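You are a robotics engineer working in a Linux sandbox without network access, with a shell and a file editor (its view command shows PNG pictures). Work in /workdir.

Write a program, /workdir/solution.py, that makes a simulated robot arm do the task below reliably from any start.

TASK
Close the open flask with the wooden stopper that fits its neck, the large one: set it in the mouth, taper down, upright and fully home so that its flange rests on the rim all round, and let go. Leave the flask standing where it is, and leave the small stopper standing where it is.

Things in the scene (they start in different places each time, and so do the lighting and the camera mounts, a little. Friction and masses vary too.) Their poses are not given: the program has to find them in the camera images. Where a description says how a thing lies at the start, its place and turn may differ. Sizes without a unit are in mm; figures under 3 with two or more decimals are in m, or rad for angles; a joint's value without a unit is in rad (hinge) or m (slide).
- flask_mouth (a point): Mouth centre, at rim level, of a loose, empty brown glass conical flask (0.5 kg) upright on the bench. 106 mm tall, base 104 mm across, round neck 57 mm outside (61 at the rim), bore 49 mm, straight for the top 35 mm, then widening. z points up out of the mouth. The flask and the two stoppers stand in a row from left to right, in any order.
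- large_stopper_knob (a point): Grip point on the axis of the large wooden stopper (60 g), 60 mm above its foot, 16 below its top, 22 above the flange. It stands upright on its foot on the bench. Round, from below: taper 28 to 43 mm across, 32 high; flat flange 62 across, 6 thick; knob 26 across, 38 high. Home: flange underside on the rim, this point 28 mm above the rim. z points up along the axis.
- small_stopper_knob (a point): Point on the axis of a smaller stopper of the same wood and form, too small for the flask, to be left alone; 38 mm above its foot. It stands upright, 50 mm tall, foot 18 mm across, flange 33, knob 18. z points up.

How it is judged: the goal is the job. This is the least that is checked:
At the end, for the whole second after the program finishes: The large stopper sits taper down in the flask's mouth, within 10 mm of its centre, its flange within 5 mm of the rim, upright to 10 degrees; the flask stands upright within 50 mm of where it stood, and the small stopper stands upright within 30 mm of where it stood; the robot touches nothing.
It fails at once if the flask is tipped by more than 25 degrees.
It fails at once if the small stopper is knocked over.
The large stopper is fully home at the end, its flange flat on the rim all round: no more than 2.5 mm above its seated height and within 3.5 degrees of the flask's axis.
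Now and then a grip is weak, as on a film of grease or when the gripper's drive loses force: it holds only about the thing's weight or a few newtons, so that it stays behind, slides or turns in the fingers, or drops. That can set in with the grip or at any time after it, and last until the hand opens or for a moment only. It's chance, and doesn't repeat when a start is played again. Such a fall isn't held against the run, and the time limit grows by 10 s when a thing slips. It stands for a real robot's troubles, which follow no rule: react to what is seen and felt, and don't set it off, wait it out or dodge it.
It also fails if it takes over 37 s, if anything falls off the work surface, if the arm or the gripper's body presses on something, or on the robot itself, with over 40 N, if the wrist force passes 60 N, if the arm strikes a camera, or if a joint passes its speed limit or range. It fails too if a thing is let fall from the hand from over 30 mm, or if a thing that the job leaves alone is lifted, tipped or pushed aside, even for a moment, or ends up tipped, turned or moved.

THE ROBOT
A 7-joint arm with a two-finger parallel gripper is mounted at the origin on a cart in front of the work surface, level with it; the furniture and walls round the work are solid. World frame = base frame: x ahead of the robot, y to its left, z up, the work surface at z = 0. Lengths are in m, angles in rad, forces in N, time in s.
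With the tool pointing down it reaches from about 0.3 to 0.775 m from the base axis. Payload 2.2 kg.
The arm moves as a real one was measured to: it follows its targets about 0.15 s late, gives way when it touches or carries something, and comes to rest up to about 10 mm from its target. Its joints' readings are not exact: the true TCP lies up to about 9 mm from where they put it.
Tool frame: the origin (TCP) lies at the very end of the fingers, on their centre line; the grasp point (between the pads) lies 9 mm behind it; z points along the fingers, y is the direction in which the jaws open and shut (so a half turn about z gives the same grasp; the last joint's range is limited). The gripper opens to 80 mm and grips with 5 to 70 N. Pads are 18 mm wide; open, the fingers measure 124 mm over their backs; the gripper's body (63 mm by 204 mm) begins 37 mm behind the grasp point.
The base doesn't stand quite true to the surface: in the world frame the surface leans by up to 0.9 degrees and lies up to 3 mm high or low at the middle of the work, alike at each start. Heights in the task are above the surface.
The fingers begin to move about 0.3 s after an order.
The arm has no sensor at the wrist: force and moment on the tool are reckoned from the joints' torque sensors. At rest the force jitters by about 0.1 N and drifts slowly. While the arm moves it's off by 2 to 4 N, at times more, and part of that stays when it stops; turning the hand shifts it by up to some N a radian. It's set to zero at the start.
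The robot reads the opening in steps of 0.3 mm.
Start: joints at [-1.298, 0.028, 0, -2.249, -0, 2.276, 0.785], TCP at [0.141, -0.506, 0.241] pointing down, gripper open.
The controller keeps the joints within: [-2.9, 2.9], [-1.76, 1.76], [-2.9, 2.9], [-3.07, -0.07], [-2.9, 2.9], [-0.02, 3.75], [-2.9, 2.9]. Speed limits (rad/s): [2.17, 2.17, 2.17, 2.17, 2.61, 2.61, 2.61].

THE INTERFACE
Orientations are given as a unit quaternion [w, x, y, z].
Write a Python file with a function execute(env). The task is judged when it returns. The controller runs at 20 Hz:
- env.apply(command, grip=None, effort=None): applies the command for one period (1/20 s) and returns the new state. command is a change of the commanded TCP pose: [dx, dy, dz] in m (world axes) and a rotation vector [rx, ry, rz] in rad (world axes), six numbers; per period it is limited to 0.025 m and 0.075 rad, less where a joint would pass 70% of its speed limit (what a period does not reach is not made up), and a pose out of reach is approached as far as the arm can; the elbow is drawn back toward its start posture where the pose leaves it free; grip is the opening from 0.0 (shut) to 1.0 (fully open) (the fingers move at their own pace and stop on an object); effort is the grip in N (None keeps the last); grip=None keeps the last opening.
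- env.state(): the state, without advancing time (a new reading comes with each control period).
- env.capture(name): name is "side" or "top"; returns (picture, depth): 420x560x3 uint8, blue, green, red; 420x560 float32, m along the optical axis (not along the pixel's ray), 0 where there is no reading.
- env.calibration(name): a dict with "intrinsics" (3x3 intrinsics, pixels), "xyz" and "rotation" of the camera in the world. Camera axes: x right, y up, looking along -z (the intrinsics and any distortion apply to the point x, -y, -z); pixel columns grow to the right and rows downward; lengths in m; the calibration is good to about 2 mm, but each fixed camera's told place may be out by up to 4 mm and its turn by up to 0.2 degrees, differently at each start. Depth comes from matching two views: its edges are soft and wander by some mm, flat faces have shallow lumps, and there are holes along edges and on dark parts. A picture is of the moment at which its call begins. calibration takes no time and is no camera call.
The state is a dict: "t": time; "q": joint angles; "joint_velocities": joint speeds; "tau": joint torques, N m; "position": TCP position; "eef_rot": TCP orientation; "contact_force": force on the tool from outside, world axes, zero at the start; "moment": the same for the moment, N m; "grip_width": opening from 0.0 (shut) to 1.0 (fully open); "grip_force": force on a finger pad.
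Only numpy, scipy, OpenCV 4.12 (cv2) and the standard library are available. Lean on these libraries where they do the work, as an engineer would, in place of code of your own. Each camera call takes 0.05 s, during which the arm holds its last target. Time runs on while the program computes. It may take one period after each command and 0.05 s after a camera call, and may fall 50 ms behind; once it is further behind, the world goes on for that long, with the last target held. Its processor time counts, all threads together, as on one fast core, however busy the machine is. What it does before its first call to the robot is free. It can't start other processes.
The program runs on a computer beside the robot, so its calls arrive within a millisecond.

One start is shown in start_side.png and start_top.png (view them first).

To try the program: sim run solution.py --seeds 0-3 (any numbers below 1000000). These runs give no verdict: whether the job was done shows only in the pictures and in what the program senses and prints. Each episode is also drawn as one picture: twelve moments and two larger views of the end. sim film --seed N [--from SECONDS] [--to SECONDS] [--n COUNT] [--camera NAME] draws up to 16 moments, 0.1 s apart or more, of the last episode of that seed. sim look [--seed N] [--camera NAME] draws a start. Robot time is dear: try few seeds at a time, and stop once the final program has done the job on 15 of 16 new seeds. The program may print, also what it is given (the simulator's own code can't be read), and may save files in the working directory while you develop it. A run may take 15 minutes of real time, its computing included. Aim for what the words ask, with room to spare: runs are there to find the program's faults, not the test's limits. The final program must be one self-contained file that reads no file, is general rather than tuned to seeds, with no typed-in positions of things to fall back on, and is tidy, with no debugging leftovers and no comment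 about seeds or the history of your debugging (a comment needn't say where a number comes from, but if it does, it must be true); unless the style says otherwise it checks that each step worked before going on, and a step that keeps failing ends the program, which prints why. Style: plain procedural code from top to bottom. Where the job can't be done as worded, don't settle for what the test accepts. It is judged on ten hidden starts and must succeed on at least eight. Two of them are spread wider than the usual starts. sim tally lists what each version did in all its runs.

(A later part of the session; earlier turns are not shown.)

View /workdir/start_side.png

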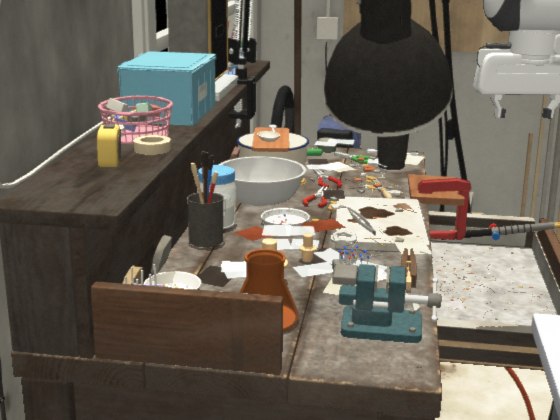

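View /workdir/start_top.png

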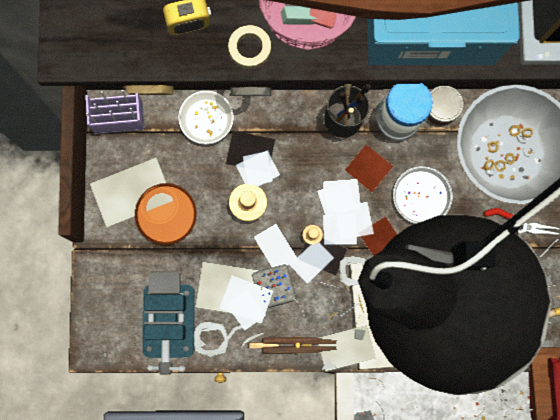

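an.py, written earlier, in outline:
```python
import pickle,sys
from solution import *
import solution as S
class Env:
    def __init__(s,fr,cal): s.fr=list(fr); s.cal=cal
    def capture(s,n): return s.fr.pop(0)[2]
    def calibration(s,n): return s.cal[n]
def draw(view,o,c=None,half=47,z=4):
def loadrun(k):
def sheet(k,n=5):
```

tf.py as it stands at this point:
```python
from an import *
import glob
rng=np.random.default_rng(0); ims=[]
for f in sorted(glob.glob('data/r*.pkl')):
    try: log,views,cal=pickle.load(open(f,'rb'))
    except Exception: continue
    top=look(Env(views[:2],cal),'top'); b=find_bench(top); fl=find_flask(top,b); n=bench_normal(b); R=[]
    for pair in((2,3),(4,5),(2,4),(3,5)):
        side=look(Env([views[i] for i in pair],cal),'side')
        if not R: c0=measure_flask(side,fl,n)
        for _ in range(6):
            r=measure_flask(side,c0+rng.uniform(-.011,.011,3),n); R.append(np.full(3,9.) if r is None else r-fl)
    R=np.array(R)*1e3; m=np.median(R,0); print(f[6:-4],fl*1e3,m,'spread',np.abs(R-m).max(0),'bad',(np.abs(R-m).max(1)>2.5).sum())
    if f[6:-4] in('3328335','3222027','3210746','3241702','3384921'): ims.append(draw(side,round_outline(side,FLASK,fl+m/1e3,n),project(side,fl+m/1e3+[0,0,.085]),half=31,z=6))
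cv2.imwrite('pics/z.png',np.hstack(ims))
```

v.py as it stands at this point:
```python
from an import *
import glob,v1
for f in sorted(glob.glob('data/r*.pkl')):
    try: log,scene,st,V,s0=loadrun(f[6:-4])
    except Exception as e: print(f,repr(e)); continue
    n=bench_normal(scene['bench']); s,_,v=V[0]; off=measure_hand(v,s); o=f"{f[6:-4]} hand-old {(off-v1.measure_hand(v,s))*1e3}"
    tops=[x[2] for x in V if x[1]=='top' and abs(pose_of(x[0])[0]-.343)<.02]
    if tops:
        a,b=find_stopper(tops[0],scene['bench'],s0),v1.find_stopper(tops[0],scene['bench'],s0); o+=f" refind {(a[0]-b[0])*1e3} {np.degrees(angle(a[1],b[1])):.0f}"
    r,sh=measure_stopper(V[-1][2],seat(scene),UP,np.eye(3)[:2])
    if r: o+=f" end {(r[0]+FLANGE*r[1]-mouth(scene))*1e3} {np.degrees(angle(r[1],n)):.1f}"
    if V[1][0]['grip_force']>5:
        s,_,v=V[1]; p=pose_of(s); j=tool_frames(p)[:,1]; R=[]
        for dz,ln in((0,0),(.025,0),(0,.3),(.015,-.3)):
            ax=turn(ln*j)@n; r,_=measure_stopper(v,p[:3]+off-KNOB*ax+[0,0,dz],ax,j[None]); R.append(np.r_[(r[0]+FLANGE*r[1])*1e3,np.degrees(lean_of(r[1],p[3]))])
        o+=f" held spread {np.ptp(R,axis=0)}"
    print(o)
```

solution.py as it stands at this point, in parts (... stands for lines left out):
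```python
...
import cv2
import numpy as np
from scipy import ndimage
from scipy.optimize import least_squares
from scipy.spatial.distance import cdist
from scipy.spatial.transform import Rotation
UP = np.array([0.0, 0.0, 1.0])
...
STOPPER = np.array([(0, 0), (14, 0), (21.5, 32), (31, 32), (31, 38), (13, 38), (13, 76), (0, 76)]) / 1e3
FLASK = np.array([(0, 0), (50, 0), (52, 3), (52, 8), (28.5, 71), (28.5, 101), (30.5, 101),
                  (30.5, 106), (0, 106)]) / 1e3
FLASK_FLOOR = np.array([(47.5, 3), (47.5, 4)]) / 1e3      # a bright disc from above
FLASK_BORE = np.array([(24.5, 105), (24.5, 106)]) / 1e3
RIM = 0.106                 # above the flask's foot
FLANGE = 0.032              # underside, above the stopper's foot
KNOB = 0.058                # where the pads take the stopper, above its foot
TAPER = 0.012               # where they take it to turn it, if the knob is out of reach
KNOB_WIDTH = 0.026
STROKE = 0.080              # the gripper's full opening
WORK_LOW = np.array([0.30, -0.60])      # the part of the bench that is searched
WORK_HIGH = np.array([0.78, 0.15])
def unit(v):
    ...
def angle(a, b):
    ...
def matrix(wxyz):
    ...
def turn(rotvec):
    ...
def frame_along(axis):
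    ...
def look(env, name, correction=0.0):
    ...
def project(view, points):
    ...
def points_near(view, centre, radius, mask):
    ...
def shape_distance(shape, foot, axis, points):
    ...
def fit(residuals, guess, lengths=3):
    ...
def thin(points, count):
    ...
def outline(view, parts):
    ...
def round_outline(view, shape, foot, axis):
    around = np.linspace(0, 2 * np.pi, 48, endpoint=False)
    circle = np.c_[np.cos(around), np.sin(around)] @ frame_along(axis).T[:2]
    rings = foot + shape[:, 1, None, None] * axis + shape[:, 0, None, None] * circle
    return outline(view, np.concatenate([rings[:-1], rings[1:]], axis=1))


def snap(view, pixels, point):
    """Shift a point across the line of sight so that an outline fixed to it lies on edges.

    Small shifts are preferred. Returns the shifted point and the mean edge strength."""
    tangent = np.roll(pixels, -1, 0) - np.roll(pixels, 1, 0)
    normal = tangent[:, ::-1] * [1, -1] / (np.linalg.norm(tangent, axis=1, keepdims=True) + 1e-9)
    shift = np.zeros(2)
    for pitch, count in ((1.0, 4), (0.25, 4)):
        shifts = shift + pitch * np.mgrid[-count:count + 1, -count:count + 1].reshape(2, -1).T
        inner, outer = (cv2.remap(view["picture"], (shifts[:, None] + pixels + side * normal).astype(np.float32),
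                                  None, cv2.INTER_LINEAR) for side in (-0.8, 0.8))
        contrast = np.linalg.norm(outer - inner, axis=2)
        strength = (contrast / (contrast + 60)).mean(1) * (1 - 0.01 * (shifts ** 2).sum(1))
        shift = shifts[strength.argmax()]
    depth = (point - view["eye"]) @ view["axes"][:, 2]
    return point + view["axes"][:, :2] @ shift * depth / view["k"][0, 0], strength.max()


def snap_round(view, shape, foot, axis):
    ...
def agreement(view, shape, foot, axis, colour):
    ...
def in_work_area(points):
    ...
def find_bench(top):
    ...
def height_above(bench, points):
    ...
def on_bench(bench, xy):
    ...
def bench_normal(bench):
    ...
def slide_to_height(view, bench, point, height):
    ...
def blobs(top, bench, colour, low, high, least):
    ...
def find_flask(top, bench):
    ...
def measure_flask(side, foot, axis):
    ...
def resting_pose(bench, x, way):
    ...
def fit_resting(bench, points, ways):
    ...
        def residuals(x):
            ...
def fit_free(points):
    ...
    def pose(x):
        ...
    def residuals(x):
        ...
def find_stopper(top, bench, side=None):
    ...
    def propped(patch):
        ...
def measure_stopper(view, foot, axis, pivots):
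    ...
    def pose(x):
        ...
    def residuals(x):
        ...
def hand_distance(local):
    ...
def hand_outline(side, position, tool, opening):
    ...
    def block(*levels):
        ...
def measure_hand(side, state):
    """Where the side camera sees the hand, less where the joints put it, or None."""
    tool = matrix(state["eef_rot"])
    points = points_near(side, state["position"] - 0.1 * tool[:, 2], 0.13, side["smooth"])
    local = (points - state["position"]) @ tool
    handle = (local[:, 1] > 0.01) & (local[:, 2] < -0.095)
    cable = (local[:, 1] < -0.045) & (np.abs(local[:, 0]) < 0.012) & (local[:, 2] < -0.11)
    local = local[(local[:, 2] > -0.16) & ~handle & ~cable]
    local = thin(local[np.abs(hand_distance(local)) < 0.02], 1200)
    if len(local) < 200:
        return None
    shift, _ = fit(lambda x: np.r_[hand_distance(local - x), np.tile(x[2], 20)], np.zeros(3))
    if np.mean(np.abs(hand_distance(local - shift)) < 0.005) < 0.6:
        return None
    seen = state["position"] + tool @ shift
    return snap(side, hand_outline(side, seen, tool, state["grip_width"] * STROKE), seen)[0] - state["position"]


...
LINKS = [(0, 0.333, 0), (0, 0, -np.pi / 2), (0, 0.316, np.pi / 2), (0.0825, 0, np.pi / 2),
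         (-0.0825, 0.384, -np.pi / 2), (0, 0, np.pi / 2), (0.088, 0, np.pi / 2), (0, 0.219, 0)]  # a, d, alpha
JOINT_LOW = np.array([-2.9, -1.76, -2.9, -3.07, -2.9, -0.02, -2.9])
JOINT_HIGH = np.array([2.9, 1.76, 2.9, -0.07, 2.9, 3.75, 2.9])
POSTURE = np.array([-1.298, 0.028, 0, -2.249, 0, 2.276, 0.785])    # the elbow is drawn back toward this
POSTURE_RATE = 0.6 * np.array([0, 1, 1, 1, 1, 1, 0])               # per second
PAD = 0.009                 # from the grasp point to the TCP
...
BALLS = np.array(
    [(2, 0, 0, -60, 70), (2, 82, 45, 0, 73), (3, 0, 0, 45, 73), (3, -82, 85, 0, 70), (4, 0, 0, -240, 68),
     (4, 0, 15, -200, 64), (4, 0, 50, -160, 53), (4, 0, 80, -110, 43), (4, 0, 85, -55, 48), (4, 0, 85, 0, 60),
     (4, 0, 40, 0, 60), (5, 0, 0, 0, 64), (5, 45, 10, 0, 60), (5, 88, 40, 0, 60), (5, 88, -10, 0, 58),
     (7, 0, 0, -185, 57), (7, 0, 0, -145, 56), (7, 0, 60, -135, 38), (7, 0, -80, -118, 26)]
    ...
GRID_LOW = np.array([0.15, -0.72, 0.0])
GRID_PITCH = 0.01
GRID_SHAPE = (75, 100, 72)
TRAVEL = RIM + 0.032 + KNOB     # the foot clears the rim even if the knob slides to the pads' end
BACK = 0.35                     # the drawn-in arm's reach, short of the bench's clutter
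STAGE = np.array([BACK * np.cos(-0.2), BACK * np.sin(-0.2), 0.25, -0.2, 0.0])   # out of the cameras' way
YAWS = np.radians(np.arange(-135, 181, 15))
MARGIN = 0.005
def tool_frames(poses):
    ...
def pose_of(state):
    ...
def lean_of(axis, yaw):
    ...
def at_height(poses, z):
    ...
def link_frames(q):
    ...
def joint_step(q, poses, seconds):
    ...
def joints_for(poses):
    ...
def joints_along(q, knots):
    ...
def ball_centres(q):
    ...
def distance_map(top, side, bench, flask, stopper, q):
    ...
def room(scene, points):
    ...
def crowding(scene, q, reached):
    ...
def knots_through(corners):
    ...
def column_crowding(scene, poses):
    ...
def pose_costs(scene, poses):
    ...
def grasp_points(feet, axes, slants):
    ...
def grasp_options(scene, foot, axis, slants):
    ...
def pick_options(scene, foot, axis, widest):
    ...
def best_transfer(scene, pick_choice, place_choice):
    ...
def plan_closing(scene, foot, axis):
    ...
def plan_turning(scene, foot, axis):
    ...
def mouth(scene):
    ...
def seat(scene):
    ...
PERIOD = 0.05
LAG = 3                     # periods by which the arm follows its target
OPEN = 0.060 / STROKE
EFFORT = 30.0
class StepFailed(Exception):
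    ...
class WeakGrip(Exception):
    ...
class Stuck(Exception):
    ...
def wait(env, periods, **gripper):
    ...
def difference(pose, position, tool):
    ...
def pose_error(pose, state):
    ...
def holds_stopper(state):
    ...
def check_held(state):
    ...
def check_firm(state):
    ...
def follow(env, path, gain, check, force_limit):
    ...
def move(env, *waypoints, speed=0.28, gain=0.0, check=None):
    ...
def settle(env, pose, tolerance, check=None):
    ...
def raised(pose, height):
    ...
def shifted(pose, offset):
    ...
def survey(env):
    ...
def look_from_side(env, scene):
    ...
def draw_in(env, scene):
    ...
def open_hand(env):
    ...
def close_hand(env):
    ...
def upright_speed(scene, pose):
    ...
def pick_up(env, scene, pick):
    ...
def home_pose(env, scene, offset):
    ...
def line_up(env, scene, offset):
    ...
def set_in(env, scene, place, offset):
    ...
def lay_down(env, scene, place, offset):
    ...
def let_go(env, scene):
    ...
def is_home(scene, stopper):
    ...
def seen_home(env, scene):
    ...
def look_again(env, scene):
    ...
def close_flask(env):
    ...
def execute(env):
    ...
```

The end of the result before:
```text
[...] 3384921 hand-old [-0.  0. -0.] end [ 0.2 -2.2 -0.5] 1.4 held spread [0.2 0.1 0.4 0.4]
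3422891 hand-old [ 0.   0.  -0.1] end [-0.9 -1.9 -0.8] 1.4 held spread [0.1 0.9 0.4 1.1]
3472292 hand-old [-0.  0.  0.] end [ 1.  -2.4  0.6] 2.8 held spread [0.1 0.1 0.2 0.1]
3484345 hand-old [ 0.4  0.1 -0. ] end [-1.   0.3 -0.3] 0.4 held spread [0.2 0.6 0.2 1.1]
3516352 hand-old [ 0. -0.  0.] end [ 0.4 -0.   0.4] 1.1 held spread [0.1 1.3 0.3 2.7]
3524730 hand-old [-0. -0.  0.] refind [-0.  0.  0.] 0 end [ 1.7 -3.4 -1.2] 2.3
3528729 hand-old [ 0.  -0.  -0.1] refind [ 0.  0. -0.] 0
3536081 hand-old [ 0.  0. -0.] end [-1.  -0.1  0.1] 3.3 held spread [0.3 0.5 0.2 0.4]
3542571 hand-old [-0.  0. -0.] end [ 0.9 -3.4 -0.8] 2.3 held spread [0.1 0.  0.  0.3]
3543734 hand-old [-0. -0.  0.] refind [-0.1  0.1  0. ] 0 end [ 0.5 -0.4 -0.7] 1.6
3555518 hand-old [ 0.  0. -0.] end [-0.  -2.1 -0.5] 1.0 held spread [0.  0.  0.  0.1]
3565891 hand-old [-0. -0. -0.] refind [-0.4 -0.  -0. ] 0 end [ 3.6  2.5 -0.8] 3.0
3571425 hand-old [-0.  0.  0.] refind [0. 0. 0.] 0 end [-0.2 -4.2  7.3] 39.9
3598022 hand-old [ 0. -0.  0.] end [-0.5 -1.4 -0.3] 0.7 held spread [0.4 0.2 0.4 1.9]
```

```bash
cd /workdir; sim run solution.py --seeds 200-207 | grep -v -e drawn -e printed; sim run solution.py --seeds 208-215 | grep -v -e drawn -e printed; cat > v.py <<'E'
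import cv2,glob,numpy as np
ims=[]
for s in range(200,216):
    im=cv2.imread(sorted(glob.glob(f'pics/film_*_{s}.png'))[-1]); c=cv2.resize(im[850:1020,790:1000],None,fx=2.2,fy=2.2,interpolation=cv2.INTER_CUBIC)
    c=(255*(c/255.)**.7).astype('u1'); cv2.putText(c,str(s),(5,20),0,.7,(0,255,255),2); ims.append(c)
cv2.imwrite('pics/z.png',np.vstack([np.hstack(ims[i:i+4]) for i in range(0,16,4)]))
E
python3 v.py
```

View /workdir/pics/z.png

```text
seed 200: ran (18.62 s, 0.12 s of it while the program computed)
  peaks (forces smoothed over 0.04 s; joint_speed as a share of its limit): {'wrist_N': 3.52, 'joint_speed': 0.51}
    the stopper is home
seed 201: ran (15.54 s, 0.09 s of it while the program computed)
  peaks (forces smoothed over 0.04 s; joint_speed as a share of its limit): {'wrist_N': 2.86, 'joint_speed': 0.61}
    the stopper is home
seed 202: ran (16.51 s, 0.21 s of it while the program computed)
  peaks (forces smoothed over 0.04 s; joint_speed as a share of its limit): {'wrist_N': 2.85, 'joint_speed': 0.6}
    the stopper is home
seed 203: ran (15.42 s, 0.12 s of it while the program computed)
  peaks (forces smoothed over 0.04 s; joint_speed as a share of its limit): {'wrist_N': 2.85, 'joint_speed': 0.62}
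    the stopper is home
seed 204: ran (16.11 s, 0.26 s of it while the program computed)
  peaks (forces smoothed over 0.04 s; joint_speed as a share of its limit): {'wrist_N': 4.14, 'joint_speed': 0.62}
    the stopper is home
seed 205: ran (16.25 s, 0.1 s of it while the program computed)
  peaks (forces smoothed over 0.04 s; joint_speed as a share of its limit): {'wrist_N': 2.85, 'joint_speed': 0.62}
    the stopper is home
seed 206: ran (18.32 s, 0.92 s of it while the program computed)
  peaks (forces smoothed over 0.04 s; joint_speed as a share of its limit): {'wrist_N': 2.85, 'joint_speed': 0.61}
    the stopper is home
seed 207: ran (17.71 s, 0.11 s of it while the program computed)
  peaks (forces smoothed over 0.04 s; joint_speed as a share of its limit): {'wrist_N': 2.85, 'joint_speed': 0.61}
    the stopper is home
8 run
seed 208: ran (15.96 s, 0.11 s of it while the program computed)
  peaks (forces smoothed over 0.04 s; joint_speed as a share of its limit): {'wrist_N': 2.85, 'joint_speed': 0.59}
    the stopper is home
seed 209: ran (16.81 s, 0.16 s of it while the program computed)
  peaks (forces smoothed over 0.04 s; joint_speed as a share of its limit): {'wrist_N': 4.56, 'joint_speed': 0.51}
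    the stopper is home
seed 210: ran (15.47 s, 0.17 s of it while the program computed)
  peaks (forces smoothed over 0.04 s; joint_speed as a share of its limit): {'wrist_N': 2.84, 'joint_speed': 0.62}
    the stopper is home
seed 211: ran (19.77 s, 0.82 s of it while the program computed)
  peaks (forces smoothed over 0.04 s; joint_speed as a share of its limit): {'wrist_N': 2.92, 'joint_speed': 0.63}
    the flask has shifted
    the stopper is home
seed 212: ran (15.47 s, 0.17 s of it while the program computed)
  peaks (forces smoothed over 0.04 s; joint_speed as a share of its limit): {'wrist_N': 2.86, 'joint_speed': 0.59}
    the stopper is home
seed 213: ran (16.66 s, 0.11 s of it while the program computed)
  peaks (forces smoothed over 0.04 s; joint_speed as a share of its limit): {'wrist_N': 2.84, 'joint_speed': 0.57}
    the stopper is home
seed 214: ran (16.46 s, 0.06 s of it while the program computed)
  peaks (forces smoothed over 0.04 s; joint_speed as a share of its limit): {'wrist_N': 2.85, 'joint_speed': 0.61}
    the stopper is home
seed 215: ran (16.51 s, 0.16 s of it while the program computed)
  peaks (forces smoothed over 0.04 s; joint_speed as a share of its limit): {'wrist_N': 5.99, 'joint_speed': 0.62}
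    the stopper is home
8 run
```

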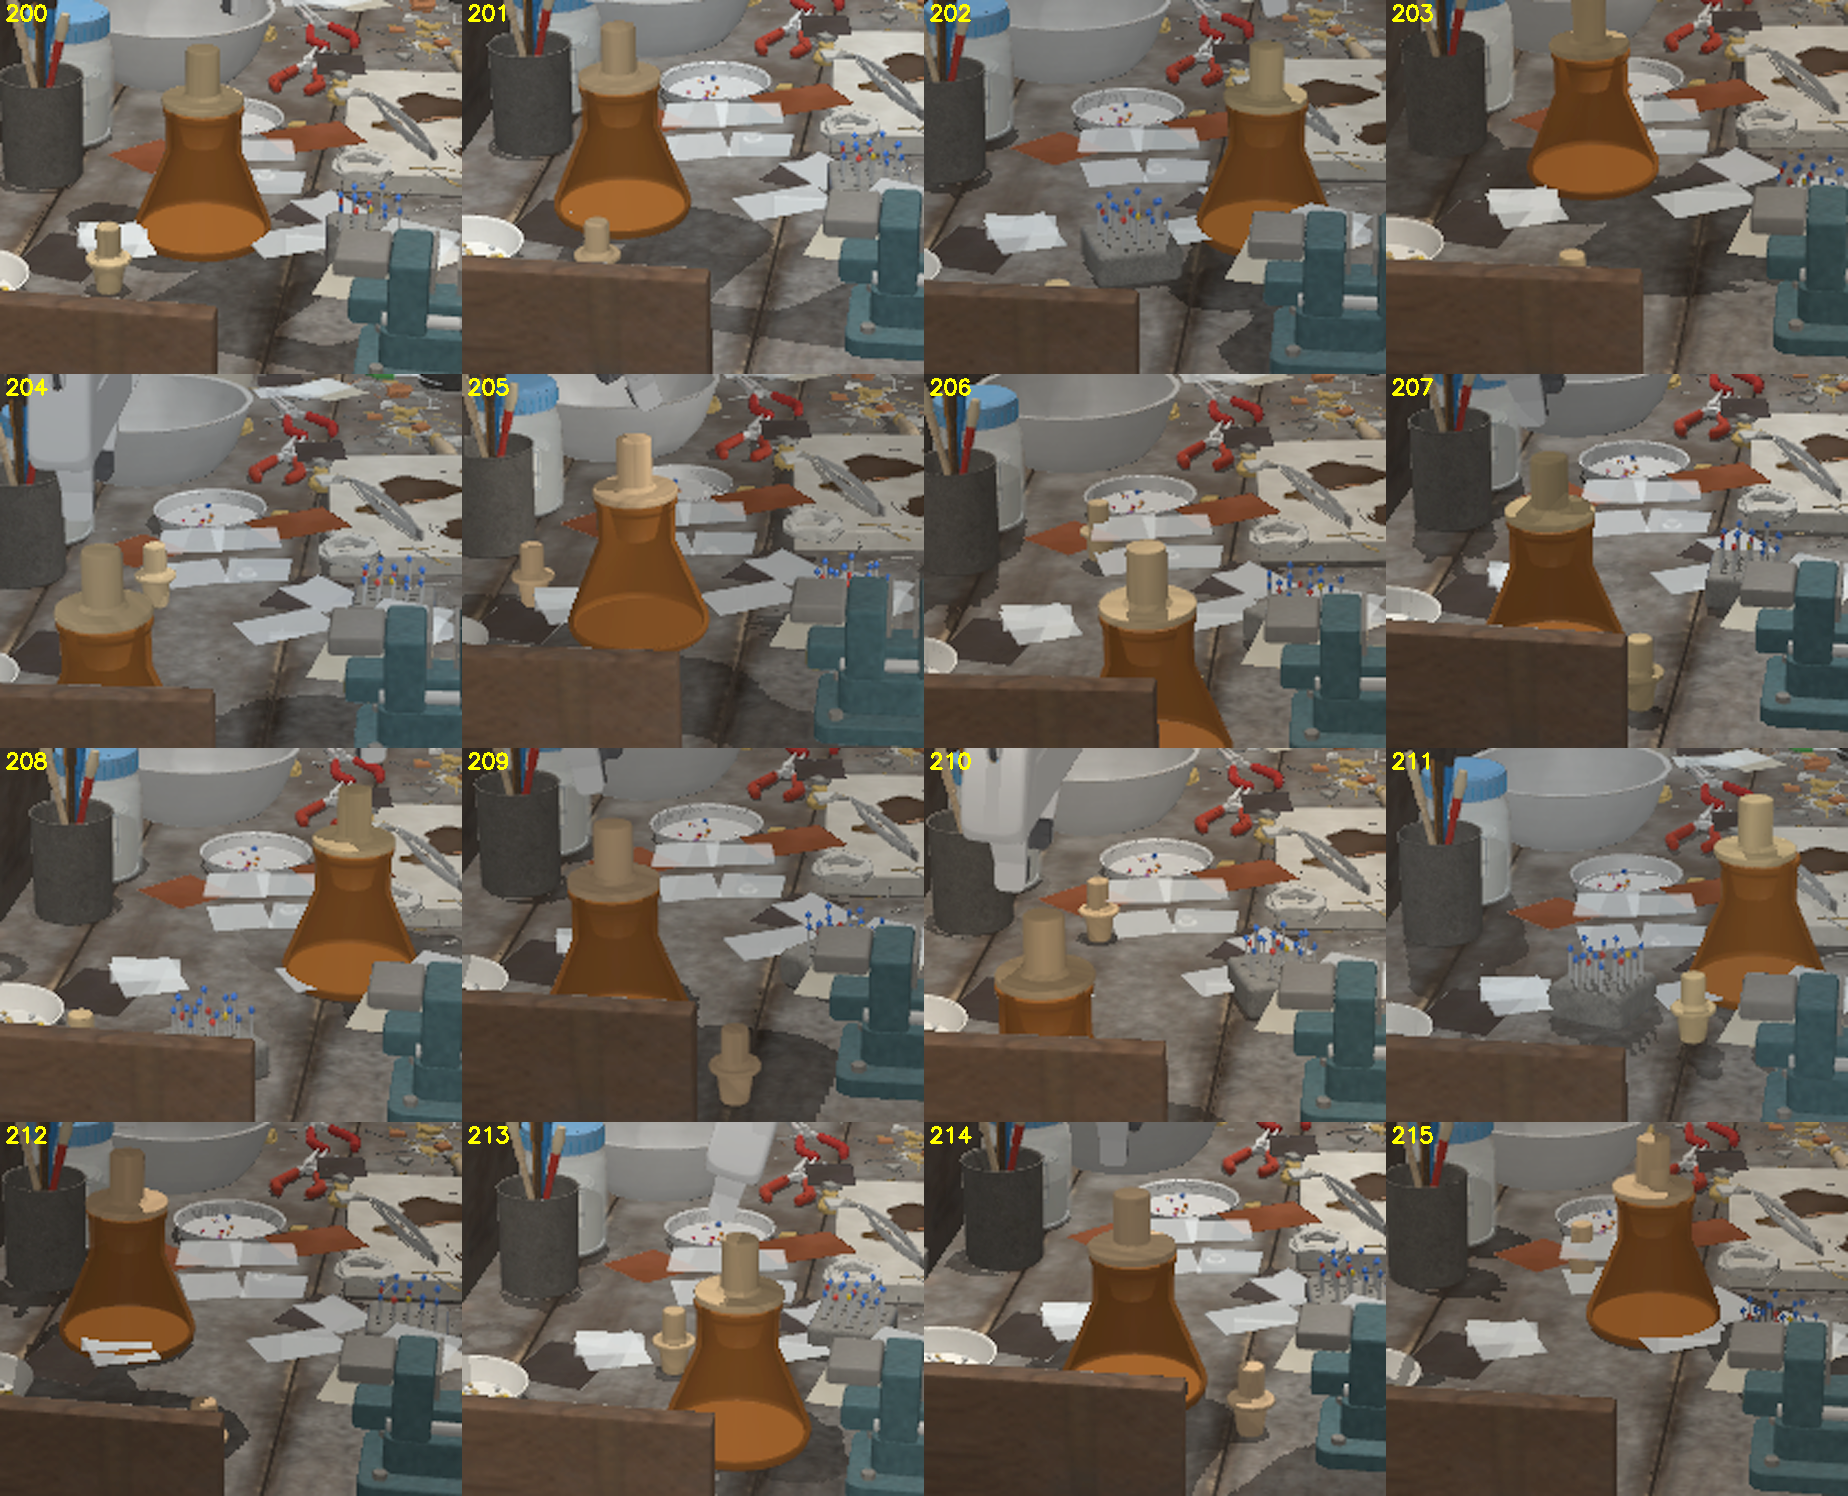

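```bash
cd /workdir; sim film --seed 211 --from 0 --to 19.7 --n 2 --camera top; cp pics/part_*_211.png /tmp/a.png; ls pics/part*211*; sim tally | tail -8; python3 -c "
import cv2; print(cv2.imread('/tmp/a.png').shape)"; awk 'length>120' solution.py; grep -n -i -E "seed|debug|open\(" solution.py
```

View /tmp/a.png

```text
picture: /workdir/pics/part_1_211.png
pics/part_1_211.png
version 8, devdrop.py: 4 runs, on seeds 22,24-25,27; peak wrist force 14 N, highest fall 113 mm, largest shift of a thing to be left alone 0 mm
version 9, dev.py: 8 runs, on seeds 30-37; peak wrist force 5 N, highest fall 0 mm, largest shift of a thing to be left alone 0 mm
version 10, devdrop.py: 2 runs, on seeds 25-26; peak wrist force 3 N, highest fall 92 mm, largest shift of a thing to be left alone 0 mm
version 11, devcock.py: 2 runs, on seeds 30,37; peak wrist force 3 N, highest fall 16 mm, largest shift of a thing to be left alone 0 mm
version 12, devcock.py: 3 runs, on seeds 30-31,33; peak wrist force 6 N, highest fall 36 mm, largest shift of a thing to be left alone 0 mm
version 13, solution.py: 16 runs, on seeds 100-115; peak wrist force 6 N, highest fall 0 mm, largest shift of a thing to be left alone 4 mm
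version 14, dev.py: 2 runs, on seeds 100,109; peak wrist force 5 N, highest fall 0 mm, largest shift of a thing to be left alone 0 mm
version 15, solution.py as it stands: 16 runs, on seeds 200-215; peak wrist force 6 N, highest fall 0 mm, largest shift of a thing to be left alone 6 mm
(450, 1200, 3)
```

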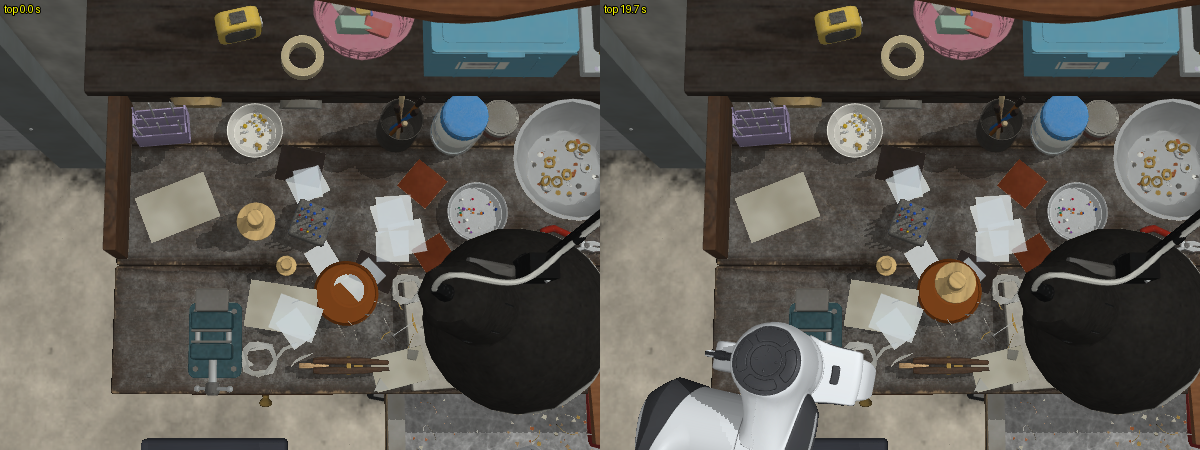

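```bash
cd /workdir; cp solution.py v2.py; sim film --seed 211 --from 10.5 --to 16.5 --n 16 --camera side; cp pics/part_*_211.png /tmp/ ; ls -t pics/part*211* | head -1 | xargs -I{} cp {} /tmp/a.png; cat solution.py harness.py > dev.py; sim run dev.py --seeds 211,206; sim tally | tail -1
```

View /tmp/a.png

```text
picture: /workdir/pics/part_2_211.png
seed 211: ran (19.41 s, 0.46 s of it while the program computed)
  peaks (forces smoothed over 0.04 s; joint_speed as a share of its limit): {'wrist_N': 3.09, 'joint_speed': 0.64}
  printed:
      0.3 survey flask [ 459.9 -274.5   -3.3] stopper [ 571.9 -130.2   -3.1] corr [ 2.   0.3 -6.6]
      2.5 plan_closing [ 571.9 -130.4   54.9][ 0.  12.1] [ 460.  -274.7  128.7][30. 12.][0.  1.9]
      8.3 pick_up offset [ 0.1  3.9 -0.4] w 25.2 f 30.0
      9.7 home_pose to home [ -0.1  -7.4 -62.9][-0.4  0. ] in hand [1.2 5.2 0.3] F [-0.2 -0.4 -0.4]
     10.8 home_pose to home [ -2.5   3.9 -40.7][0.2 0. ] in hand [1.4 2.6 0.7] F [-0.6  0.5 -0. ]
     12.6 home_pose to home [ -0.3   0.  -41.3][-0.  0.] in hand [1.1 3.1 0.8] F [-0.1 -0.1 -0.6]
     15.2 open_hand None
     16.1 is_home err [ 4.  -6.4 -0.4] tilt 3.0
     18.1 look_again [ 462.1 -280.2   71.2] axis [ 4.2 -0.9 99.9]
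     18.1 is_home err [ 3.4 -5.6  0.5] tilt 2.3
    the stopper is home
    key 3406992
seed 206: ran (27.61 s, 0.26 s of it while the program computed)
  peaks (forces smoothed over 0.04 s; joint_speed as a share of its limit): {'wrist_N': 4.22, 'joint_speed': 0.61}
  printed:
      0.4 survey flask [531.2 -23.   -6.4] stopper [ 553.3 -280.5   -7.1] corr [  0.6  -1.9 -14. ]
      2.5 plan_closing [ 553.4 -280.6   50.9][0.  0.1] [531.4 -23.2 125.6][0. 0.][0.  0.6]
    the grip went weak, so the stopper was put back
      8.5 open_hand None
     11.7 look_again [ 556.2 -283.4   -7.1] axis [  0.2  -0.3 100. ]
     11.7 is_home err [  24.8 -260.1  -74.7] tilt 0.0
     11.9 plan_closing [ 556.4 -283.5   50.9][0.  0.1] [531.4 -23.2 125.6][0. 0.][0.  0.6]
     17.7 pick_up offset [-1.1  5.3 -5.6] w 25.2 f 30.0
     19.4 home_pose to home [  7.4  -4.1 -60. ][0.1 0. ] in hand [-5.2  1.  -1.7] F [ 0.3  0.1 -0.8]
     20.5 home_pose to home [ -5.7   1.3 -40.7][ 0. -3.] in hand [-3.1  0.1 -1.2] F [ 0.5  0.4 -1. ]
     22.5 home_pose to home [  2.6   0.4 -39.2][-0.  -0.1] in hand [-3.8 -0.7 -1.7] F [-0.6  0.3  0.2]
     25.3 open_hand None
     26.3 is_home err [ 0.4 -0.5 -0.1] tilt 1.9
    the stopper is home
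    key 3402479
seed 206 drawn, picture: /workdir/pics/film_84_206.png
seed 211 drawn, picture: /workdir/pics/film_84_211.png
2 run
version 16, dev.py: 2 runs, on seeds 206,211; peak wrist force 4 N, highest fall 0 mm, largest shift of a thing to be left alone 2 mm
```

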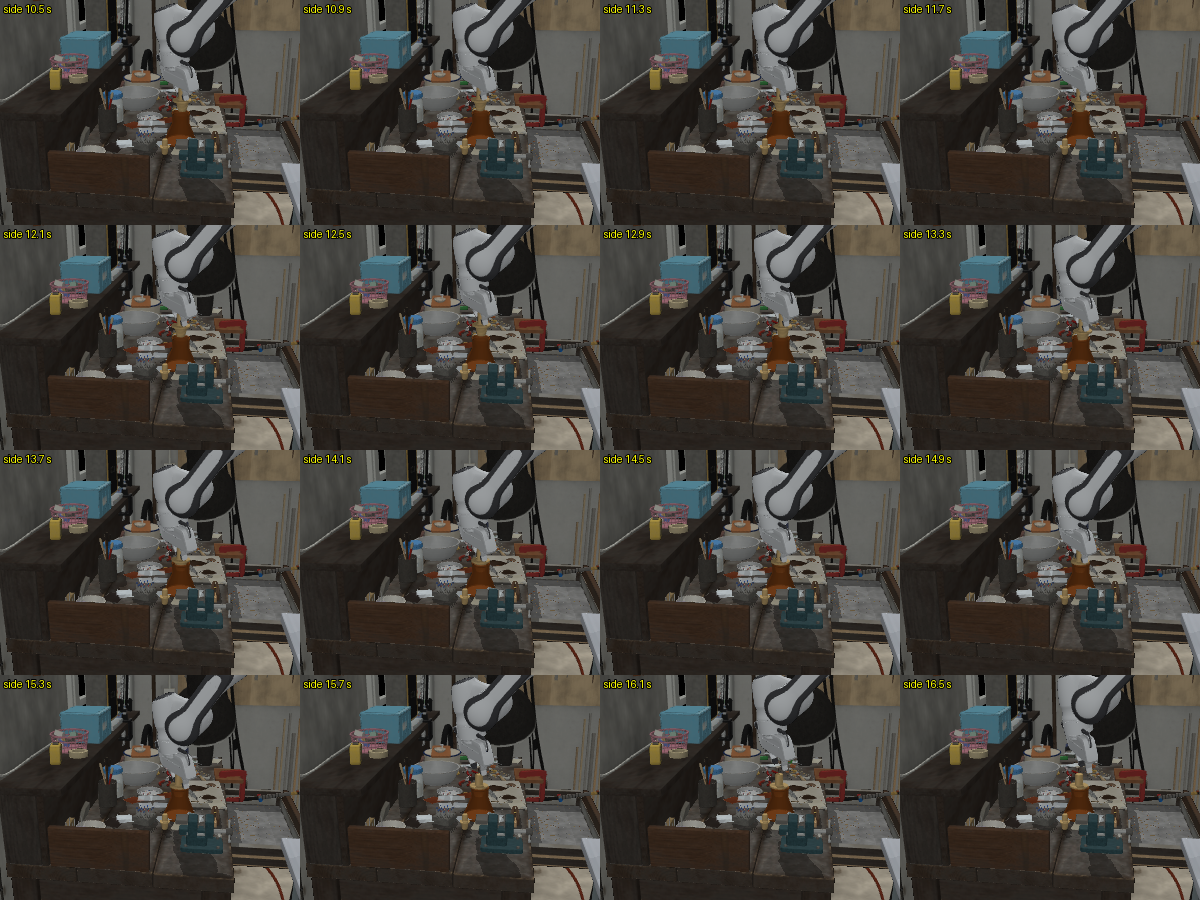

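```bash
cd /workdir; python3 -c "
from an import *
trace(3406992,10.6,15.6,2)
log,scene,st,V,s0=loadrun(3406992); n=bench_normal(scene['bench']); s,_,v=V[0]; off=measure_hand(v,s)
for s,_,v in V[1:4]:
    p=pose_of(s); r,sh=measure_stopper(v,p[:3]+off-KNOB*n,n,tool_frames(p)[:,1][None]); print(s['t'],p[:3]*1e3,(r[0]+FLANGE*r[1]-mouth(scene))*1e3,(measure_hand(v,s))*1e3,(measure_flask(v,scene['flask'],n)-scene['flask'])*1e3)
for s,nm,v in V[4:]:
    if nm=='side': print((measure_flask(v,scene['flask'],n)-scene['flask'])*1e3)
"; python3 an.py 3406992
```

View /workdir/pics/z.png

```text
10.65 [ 458.9 -284.2  168.7] cmd-pos [ 5.1 -5.7 -0.8] F [-1.3  1.2  1.1] w 25.2 f 30.0 None
10.85 [ 461.  -285.3  169.1] cmd-pos [ 2.9 -4.5 -1.2] F [-0.6  0.5 -0. ] w 25.2 f 30.0 None
10.95 [ 461.1 -285.4  168.6] cmd-pos [ 2.5 -3.9 -0.7] F [0.  1.3 0.1] w 25.2 f 30.0 None
11.05 [ 461.1 -285.4  168.4] cmd-pos [ 1.7 -2.8 -0.5] F [-0.7  0.9 -0.4] w 25.2 f 30.0 None
11.15 [ 461.1 -285.4  168.3] cmd-pos [ 0.7 -1.4 -0.6] F [-0.6  0.9 -0.6] w 25.2 f 30.0 None
11.25 [ 461.1 -285.4  168.3] cmd-pos [-0.1 -0.1 -0.5] F [-0.5  1.  -0.7] w 25.2 f 30.0 None
11.35 [ 461.1 -285.4  168.3] cmd-pos [-0.8  0.9 -0.5] F [-0.7  1.1 -0.5] w 25.2 f 30.0 None
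11.45 [ 461.  -285.3  168.2] cmd-pos [-1.4  1.9 -0.3] F [-0.6  0.5 -0.3] w 25.2 f 30.0 None
11.55 [ 460.8 -285.   167.9] cmd-pos [-2.1  3.1  0.1] F [-0.5  0.6 -1. ] w 25.2 f 30.0 None
11.65 [ 460.4 -284.   167.1] cmd-pos [-2.6  3.4  1.1] F [-0.3  0.  -0.6] w 25.2 f 30.0 None
11.75 [ 460.1 -283.   166.5] cmd-pos [-3.1  3.3  2.3] F [-0.3 -0.3 -1.2] w 25.2 f 30.0 None
11.85 [ 459.9 -282.2  166. ] cmd-pos [-3.5  3.1  3.5] F [-0.1 -0.3  0.8] w 25.2 f 30.0 None
11.95 [ 459.6 -281.9  165.9] cmd-pos [-3.7  3.   4.6] F [ 0.3 -0.  -0.1] w 25.2 f 30.0 None
12.05 [ 459.4 -281.8  165.9] cmd-pos [-3.9  3.1  5.6] F [ 0.4  0.4 -0.5] w 25.2 f 30.0 None
12.15 [ 459.3 -281.8  165.8] cmd-pos [-4.1  3.3  6.6] F [0.6 0.6 0.2] w 25.2 f 30.0 None
12.25 [ 459.3 -281.8  166. ] cmd-pos [-4.4  3.5  7.4] F [0.2 0.6 0. ] w 25.2 f 30.0 None
12.35 [ 459.3 -281.8  166.8] cmd-pos [-4.7  3.6  7.5] F [ 0.2  0.4 -0.7] w 25.2 f 30.0 None
12.45 [ 459.2 -281.9  168.1] cmd-pos [-5.   3.8  6.7] F [ 0.2  0.8 -1.2] w 25.2 f 30.0 None
12.65 [ 459.2 -281.9  169.7] cmd-pos [-4.9  3.9  3.5] F [-0.1  0.3 -0.5] w 25.2 f 30.0 None
12.75 [ 458.8 -281.8  169.5] cmd-pos [-4.6  3.7  0.7] F [0.1 0.1 0.2] w 25.2 f 30.0 None
12.85 [ 457.5 -281.1  168.2] cmd-pos [-3.1  3.  -1.3] F [0.  0.2 0.3] w 25.2 f 30.0 None
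12.95 [ 455.9 -280.2  166.6] cmd-pos [-0.8  1.7 -3.4] F [-0.7  1.  -0.9] w 25.2 f 30.0 None
13.05 [ 454.3 -279.4  165.2] cmd-pos [ 1.8  0.3 -6.1] F [-0.5 -0.2 -0.2] w 25.2 f 30.0 None
13.15 [ 453.3 -278.9  163.3] cmd-pos [ 4.5 -1.  -8.9] F [0.3 1.5 0.2] w 25.2 f 30.0 None
13.25 [ 452.7 -278.5  160. ] cmd-pos [  6.9  -2.3 -10.4] F [-0.4  1.5  1. ] w 25.2 f 30.0 None
13.35 [ 453.4 -278.5  155. ] cmd-pos [  8.   -3.4 -10.2] F [0.3 0.7 0.4] w 25.2 f 30.0 None
13.45 [ 454.8 -278.7  149.5] cmd-pos [ 8.2 -4.2 -8.7] F [0.1 0.3 0.4] w 25.2 f 30.0 None
13.55 [ 456.1 -279.3  144.4] cmd-pos [ 8.  -4.5 -6.9] F [0.1 1.1 1.3] w 25.2 f 30.0 None
13.65 [ 457.3 -280.1  140.5] cmd-pos [ 7.6 -4.4 -5.8] F [-0.5  0.5  1.1] w 25.2 f 30.0 None
13.75 [ 458.3 -281.   137.7] cmd-pos [ 6.9 -3.9 -5.7] F [ 0.2  0.7 -0.1] w 25.2 f 30.0 None
13.85 [ 459.  -281.5  135.4] cmd-pos [ 6.3 -3.6 -3.1] F [-0.7  1.3 -0. ] w 25.2 f 30.0 None
13.95 [ 459.5 -281.8  134. ] cmd-pos [ 5.7 -3.4 -2.4] F [-1.1  0.6 -0.5] w 25.2 f 30.0 None
14.05 [ 459.9 -282.   133.9] cmd-pos [ 5.2 -3.3 -3.7] F [-0.9  0.3  0.3] w 25.2 f 30.0 None
14.15 [ 459.9 -282.   133.6] cmd-pos [ 5.  -3.2 -4.8] F [-1.3  0.4  0.3] w 25.2 f 30.0 None
14.25 [ 459.8 -281.9  132.5] cmd-pos [ 4.9 -3.3 -5.3] F [-0.2  0.4  0.4] w 25.2 f 30.0 None
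14.35 [ 459.8 -281.7  130.7] cmd-pos [ 4.7 -3.5 -5.3] F [-0.5  0.8  0.4] w 25.2 f 30.0 None
14.45 [ 459.7 -281.7  128.9] cmd-pos [ 4.6 -3.6 -5. ] F [-1.8  2.   7.2] w 25.2 f 30.0 None
14.55 [ 460.1 -281.8  128.9] cmd-pos [ 4.2 -3.5 -5.1] F [-0.4  0.7  2.7] w 25.2 f 30.0 None
14.65 [ 460.2 -281.8  128.9] cmd-pos [ 4.1 -3.5 -5.1] F [-0.6  0.5  3.4] w 25.2 f 30.0 0.75
14.75 [ 460.2 -281.8  128.9] cmd-pos [ 4.1 -3.5 -5.1] F [-0.5  0.8  3.4] w 25.2 f 30.0 0.75
14.85 [ 460.2 -281.8  128.9] cmd-pos [ 4.2 -3.5 -5. ] F [-0.5  0.7  3.6] w 25.2 f 30.0 0.75
14.95 [ 460.1 -281.8  128.4] cmd-pos [ 4.2 -3.5 -4.5] F [-0.4 -0.1  2.2] w 31.3 f 0.0 0.75
15.05 [ 459.9 -281.8  127.3] cmd-pos [ 4.4 -3.5 -3.5] F [-0.6  0.6  1.5] w 40.7 f 0.1 0.75
15.15 [ 459.9 -281.8  127.1] cmd-pos [ 4.4 -3.5 -3.3] F [-1.   0.8  2.8] w 50.8 f 0.7 0.75
15.25 [ 459.9 -281.8  127.1] cmd-pos [ 4.4 -3.5 -2.4] F [-0.9  0.8  3.1] w 58.4 f 0.8 None
15.35 [ 460.  -281.9  127.2] cmd-pos [ 4.3 -3.4  3.8] F [-1.6  1.1  2.7] w 59.9 f 0.6 None
15.45 [ 461.2 -282.5  128.2] cmd-pos [ 3.1 -2.8 14.2] F [-1.2  0.   0.4] w 59.9 f 0.0 None
15.55 [ 464.9 -284.6  132.4] cmd-pos [-0.6 -0.6 24.3] F [-0.7  0.9 -0.6] w 59.9 f 0.0 None
9.55 [ 458.6 -276.6  191.7] [-0.3  7.  63. ] [ 1.3  4.8 -6. ] [-0.   0.1  0.6]
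10.75 [ 460.4 -285.   169.3] [ 1.2 -3.2 40.7] [ 1.   4.4 -6.6] [-0.3 -0.2 -1.5]
12.5 [ 459.2 -281.9  168.7] [ 0.4 -0.  39.8] [ 1.4  4.6 -6.3] [-0.2  0.1 -0.9]
[ 1.1 -1.9  0.9]
[ 1.4 -1.3  1. ]
[ 1.2 -1.2  1. ]
```

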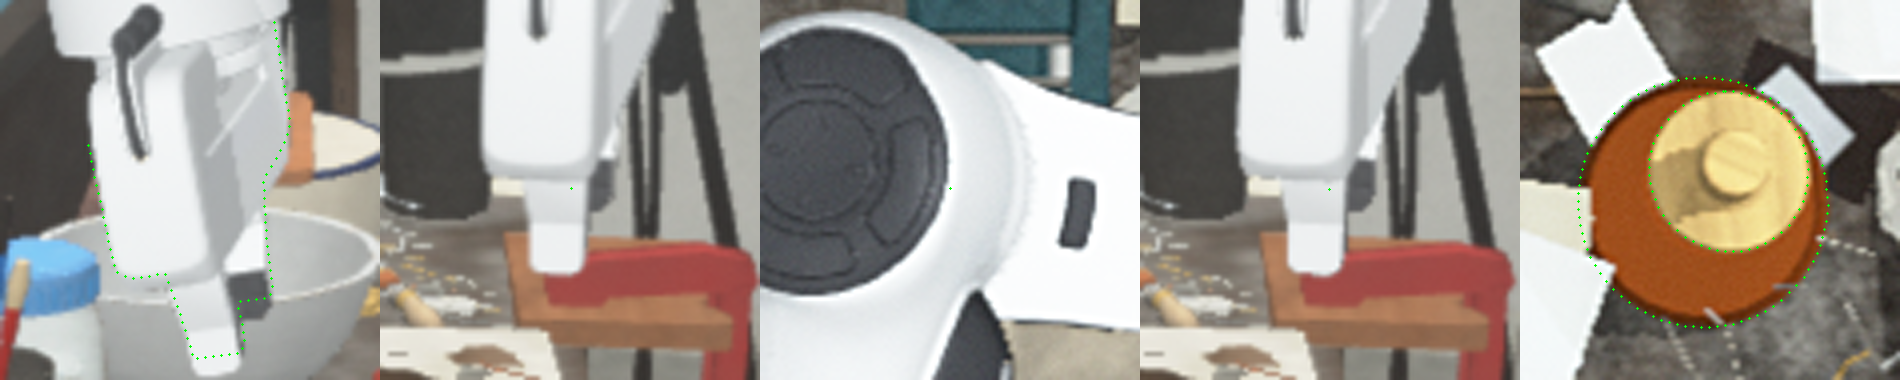

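```bash
cd /workdir; python3 - <<'E'
s=open('solution.py').read()
def rep(a,b):
    global s
    assert s.count(a)==1,a
    s=s.replace(a,b)
rep("def snap(view, pixels, point):","def snap(view, pixels, point, reach=4):")
rep("Small shifts are preferred. Returns","Shifts go up to about reach pixels, small ones being preferred. Returns")
rep("((1.0, 4), (0.25, 4))","((1.0, reach), (0.25, 4))")
rep("(1 - 0.01 * (shifts ** 2).sum(1))","(1 - 0.16 * (shifts ** 2).sum(1) / reach ** 2)")
rep('''    return snap(side, hand_outline(side, seen, tool, state["grip_width"] * STROKE), seen)[0] - state["position"]''','''    edges = hand_outline(side, seen, tool, state["grip_width"] * STROKE)
    return snap(side, edges, seen, reach=8)[0] - state["position"]''')
open('solution.py','w').write(s)
E
cat > v.py <<'E'
from an import *
import glob,v2
ims=[]
for f in sorted(glob.glob('data/r*.pkl')):
    try: log,scene,st,V,s0=loadrun(f[6:-4])
    except Exception as e: continue
    W=[x for x in V if x[1]=='side' and pose_of(x[0])[0]>.4][:3]
    a=np.array([v2.measure_hand(v,s) for s,_,v in W]); b=np.array([measure_hand(v,s) for s,_,v in W])
    print(f[6:-4],'old z',a[:,2]*1e3,'new z',b[:,2]*1e3,'dx',(b-a)[:,0]*1e3)
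    s,_,v=W[0]; ims.append(draw(v,hand_outline(v,s['position']+b[0],matrix(s['eef_rot']),s['grip_width']*.08),project(v,s['position'])-[0,18],half=45,z=3))
ims+=[ims[0]*0]*(-len(ims)%7)
cv2.imwrite('pics/z.png',np.vstack([np.hstack(ims[i:i+7]) for i in range(0,len(ims),7)]))
E
python3 v.py
```

View /workdir/pics/z.png

```text
3210746 old z [-1.8 -2.5 -3.5] new z [-3.3 -2.5 -3.5] dx [-0.  0.  0.]
3222027 old z [-0.4 -0.3 -0.5] new z [-0.4 -0.3 -0.8] dx [ 0.  0. -0.]
3235874 old z [-5.1 -4.8 -5.6] new z [-5.5 -5.2 -5.6] dx [-0. -0.  0.]
3241702 old z [-1.9 -2.  -2.1] new z [-3.4 -2.  -2.1] dx [-0.1  0.4  0. ]
3287497 old z [ 0.3  0.  -0.3] new z [ 0.3  0.4 -0.3] dx [0. 0. 0.]
3298569 old z [-3.8 -3.  -3.3] new z [-3.8 -3.4 -4.1] dx [ 0.  -0.  -0.1]
3318263 old z [-0.7 -1.4 -1. ] new z [-1.  -2.9 -1.4] dx [-0.   0.3 -0. ]
3322280 old z [2.5 2.  0.3] new z [2.5 2.4 0.3] dx [0.3 0.4 0. ]
3328335 old z [-5.1 -4.6 -4.2] new z [-5.5 -5.3 -5.3] dx [-0.  -0.  -0.1]
3354724 old z [-1.1  0.  -1.4] new z [-1.1  0.  -1.4] dx [0. 0. 0.]
3358337 old z [-8.3 -7.8] new z [-8.3 -9.5] dx [ 0.  -0.5]
3370104 old z [-2.3 -0.2  0.7] new z [-2.3 -0.2  0.7] dx [0. 0. 0.]
3384921 old z [-6.2 -2.7 -2. ] new z [-6.2 -2.7 -2.7] dx [ 0.   0.  -0.4]
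3402479 old z [-10.9 -11.2  -5.1] new z [-12.1 -11.2 -11.1] dx [-0.  -0.9 -0.5]
3406992 old z [-0.5 -6.  -6.6] new z [-6.6 -6.4 -6.6] dx [-1.  -0.4  0. ]
3422891 old z [-4.1 -3.4 -3.7] new z [-4.5 -4.2 -4.1] dx [-0.  -0.1 -0. ]
3472292 old z [2.  0.9 1.3] new z [2.  0.9 1.3] dx [0. 0. 0.]
3484345 old z [1.3 3.2 2.8] new z [1.3 3.2 2.8] dx [0. 0. 0.]
3516352 old z [-4.1 -4.4 -3.9] new z [-4.8 -5.5 -4.3] dx [-0.  -0.1 -0. ]
3524730 old z [2.8 1.9 0.8] new z [2.8 2.3 0.8] dx [0. 0. 0.]
3528729 old z [-5.4 -6.  -5. ] new z [-5.7 -6.  -5.4] dx [-0.   0.   0.4]
3536081 old z [2.  2.8 2.5] new z [2.4 3.2 2.8] dx [0. 0. 0.]
3542571 old z [-0.2 -1.1 -0.6] new z [-0.2 -1.5 -0.6] dx [ 0. -0.  0.]
3543734 old z [-0.6 -0.5 -0.6] new z [-0.6 -0.5 -0.6] dx [0. 0. 0.]
3555518 old z [-1.4 -1.8 -2.2] new z [-1.4 -1.8 -2.2] dx [0. 0. 0.]
3565891 old z [0.9 1.5 0.4] new z [0.9 1.5 0.8] dx [-1.1  0.  -1.1]
3571425 old z [2.7 3.3 3.6] new z [2.7 3.3 3.6] dx [0. 0. 0.]
3598022 old z [0.5 1.2 1. ] new z [0.2 1.2 1.4] dx [-0.4  0.   0.4]
```

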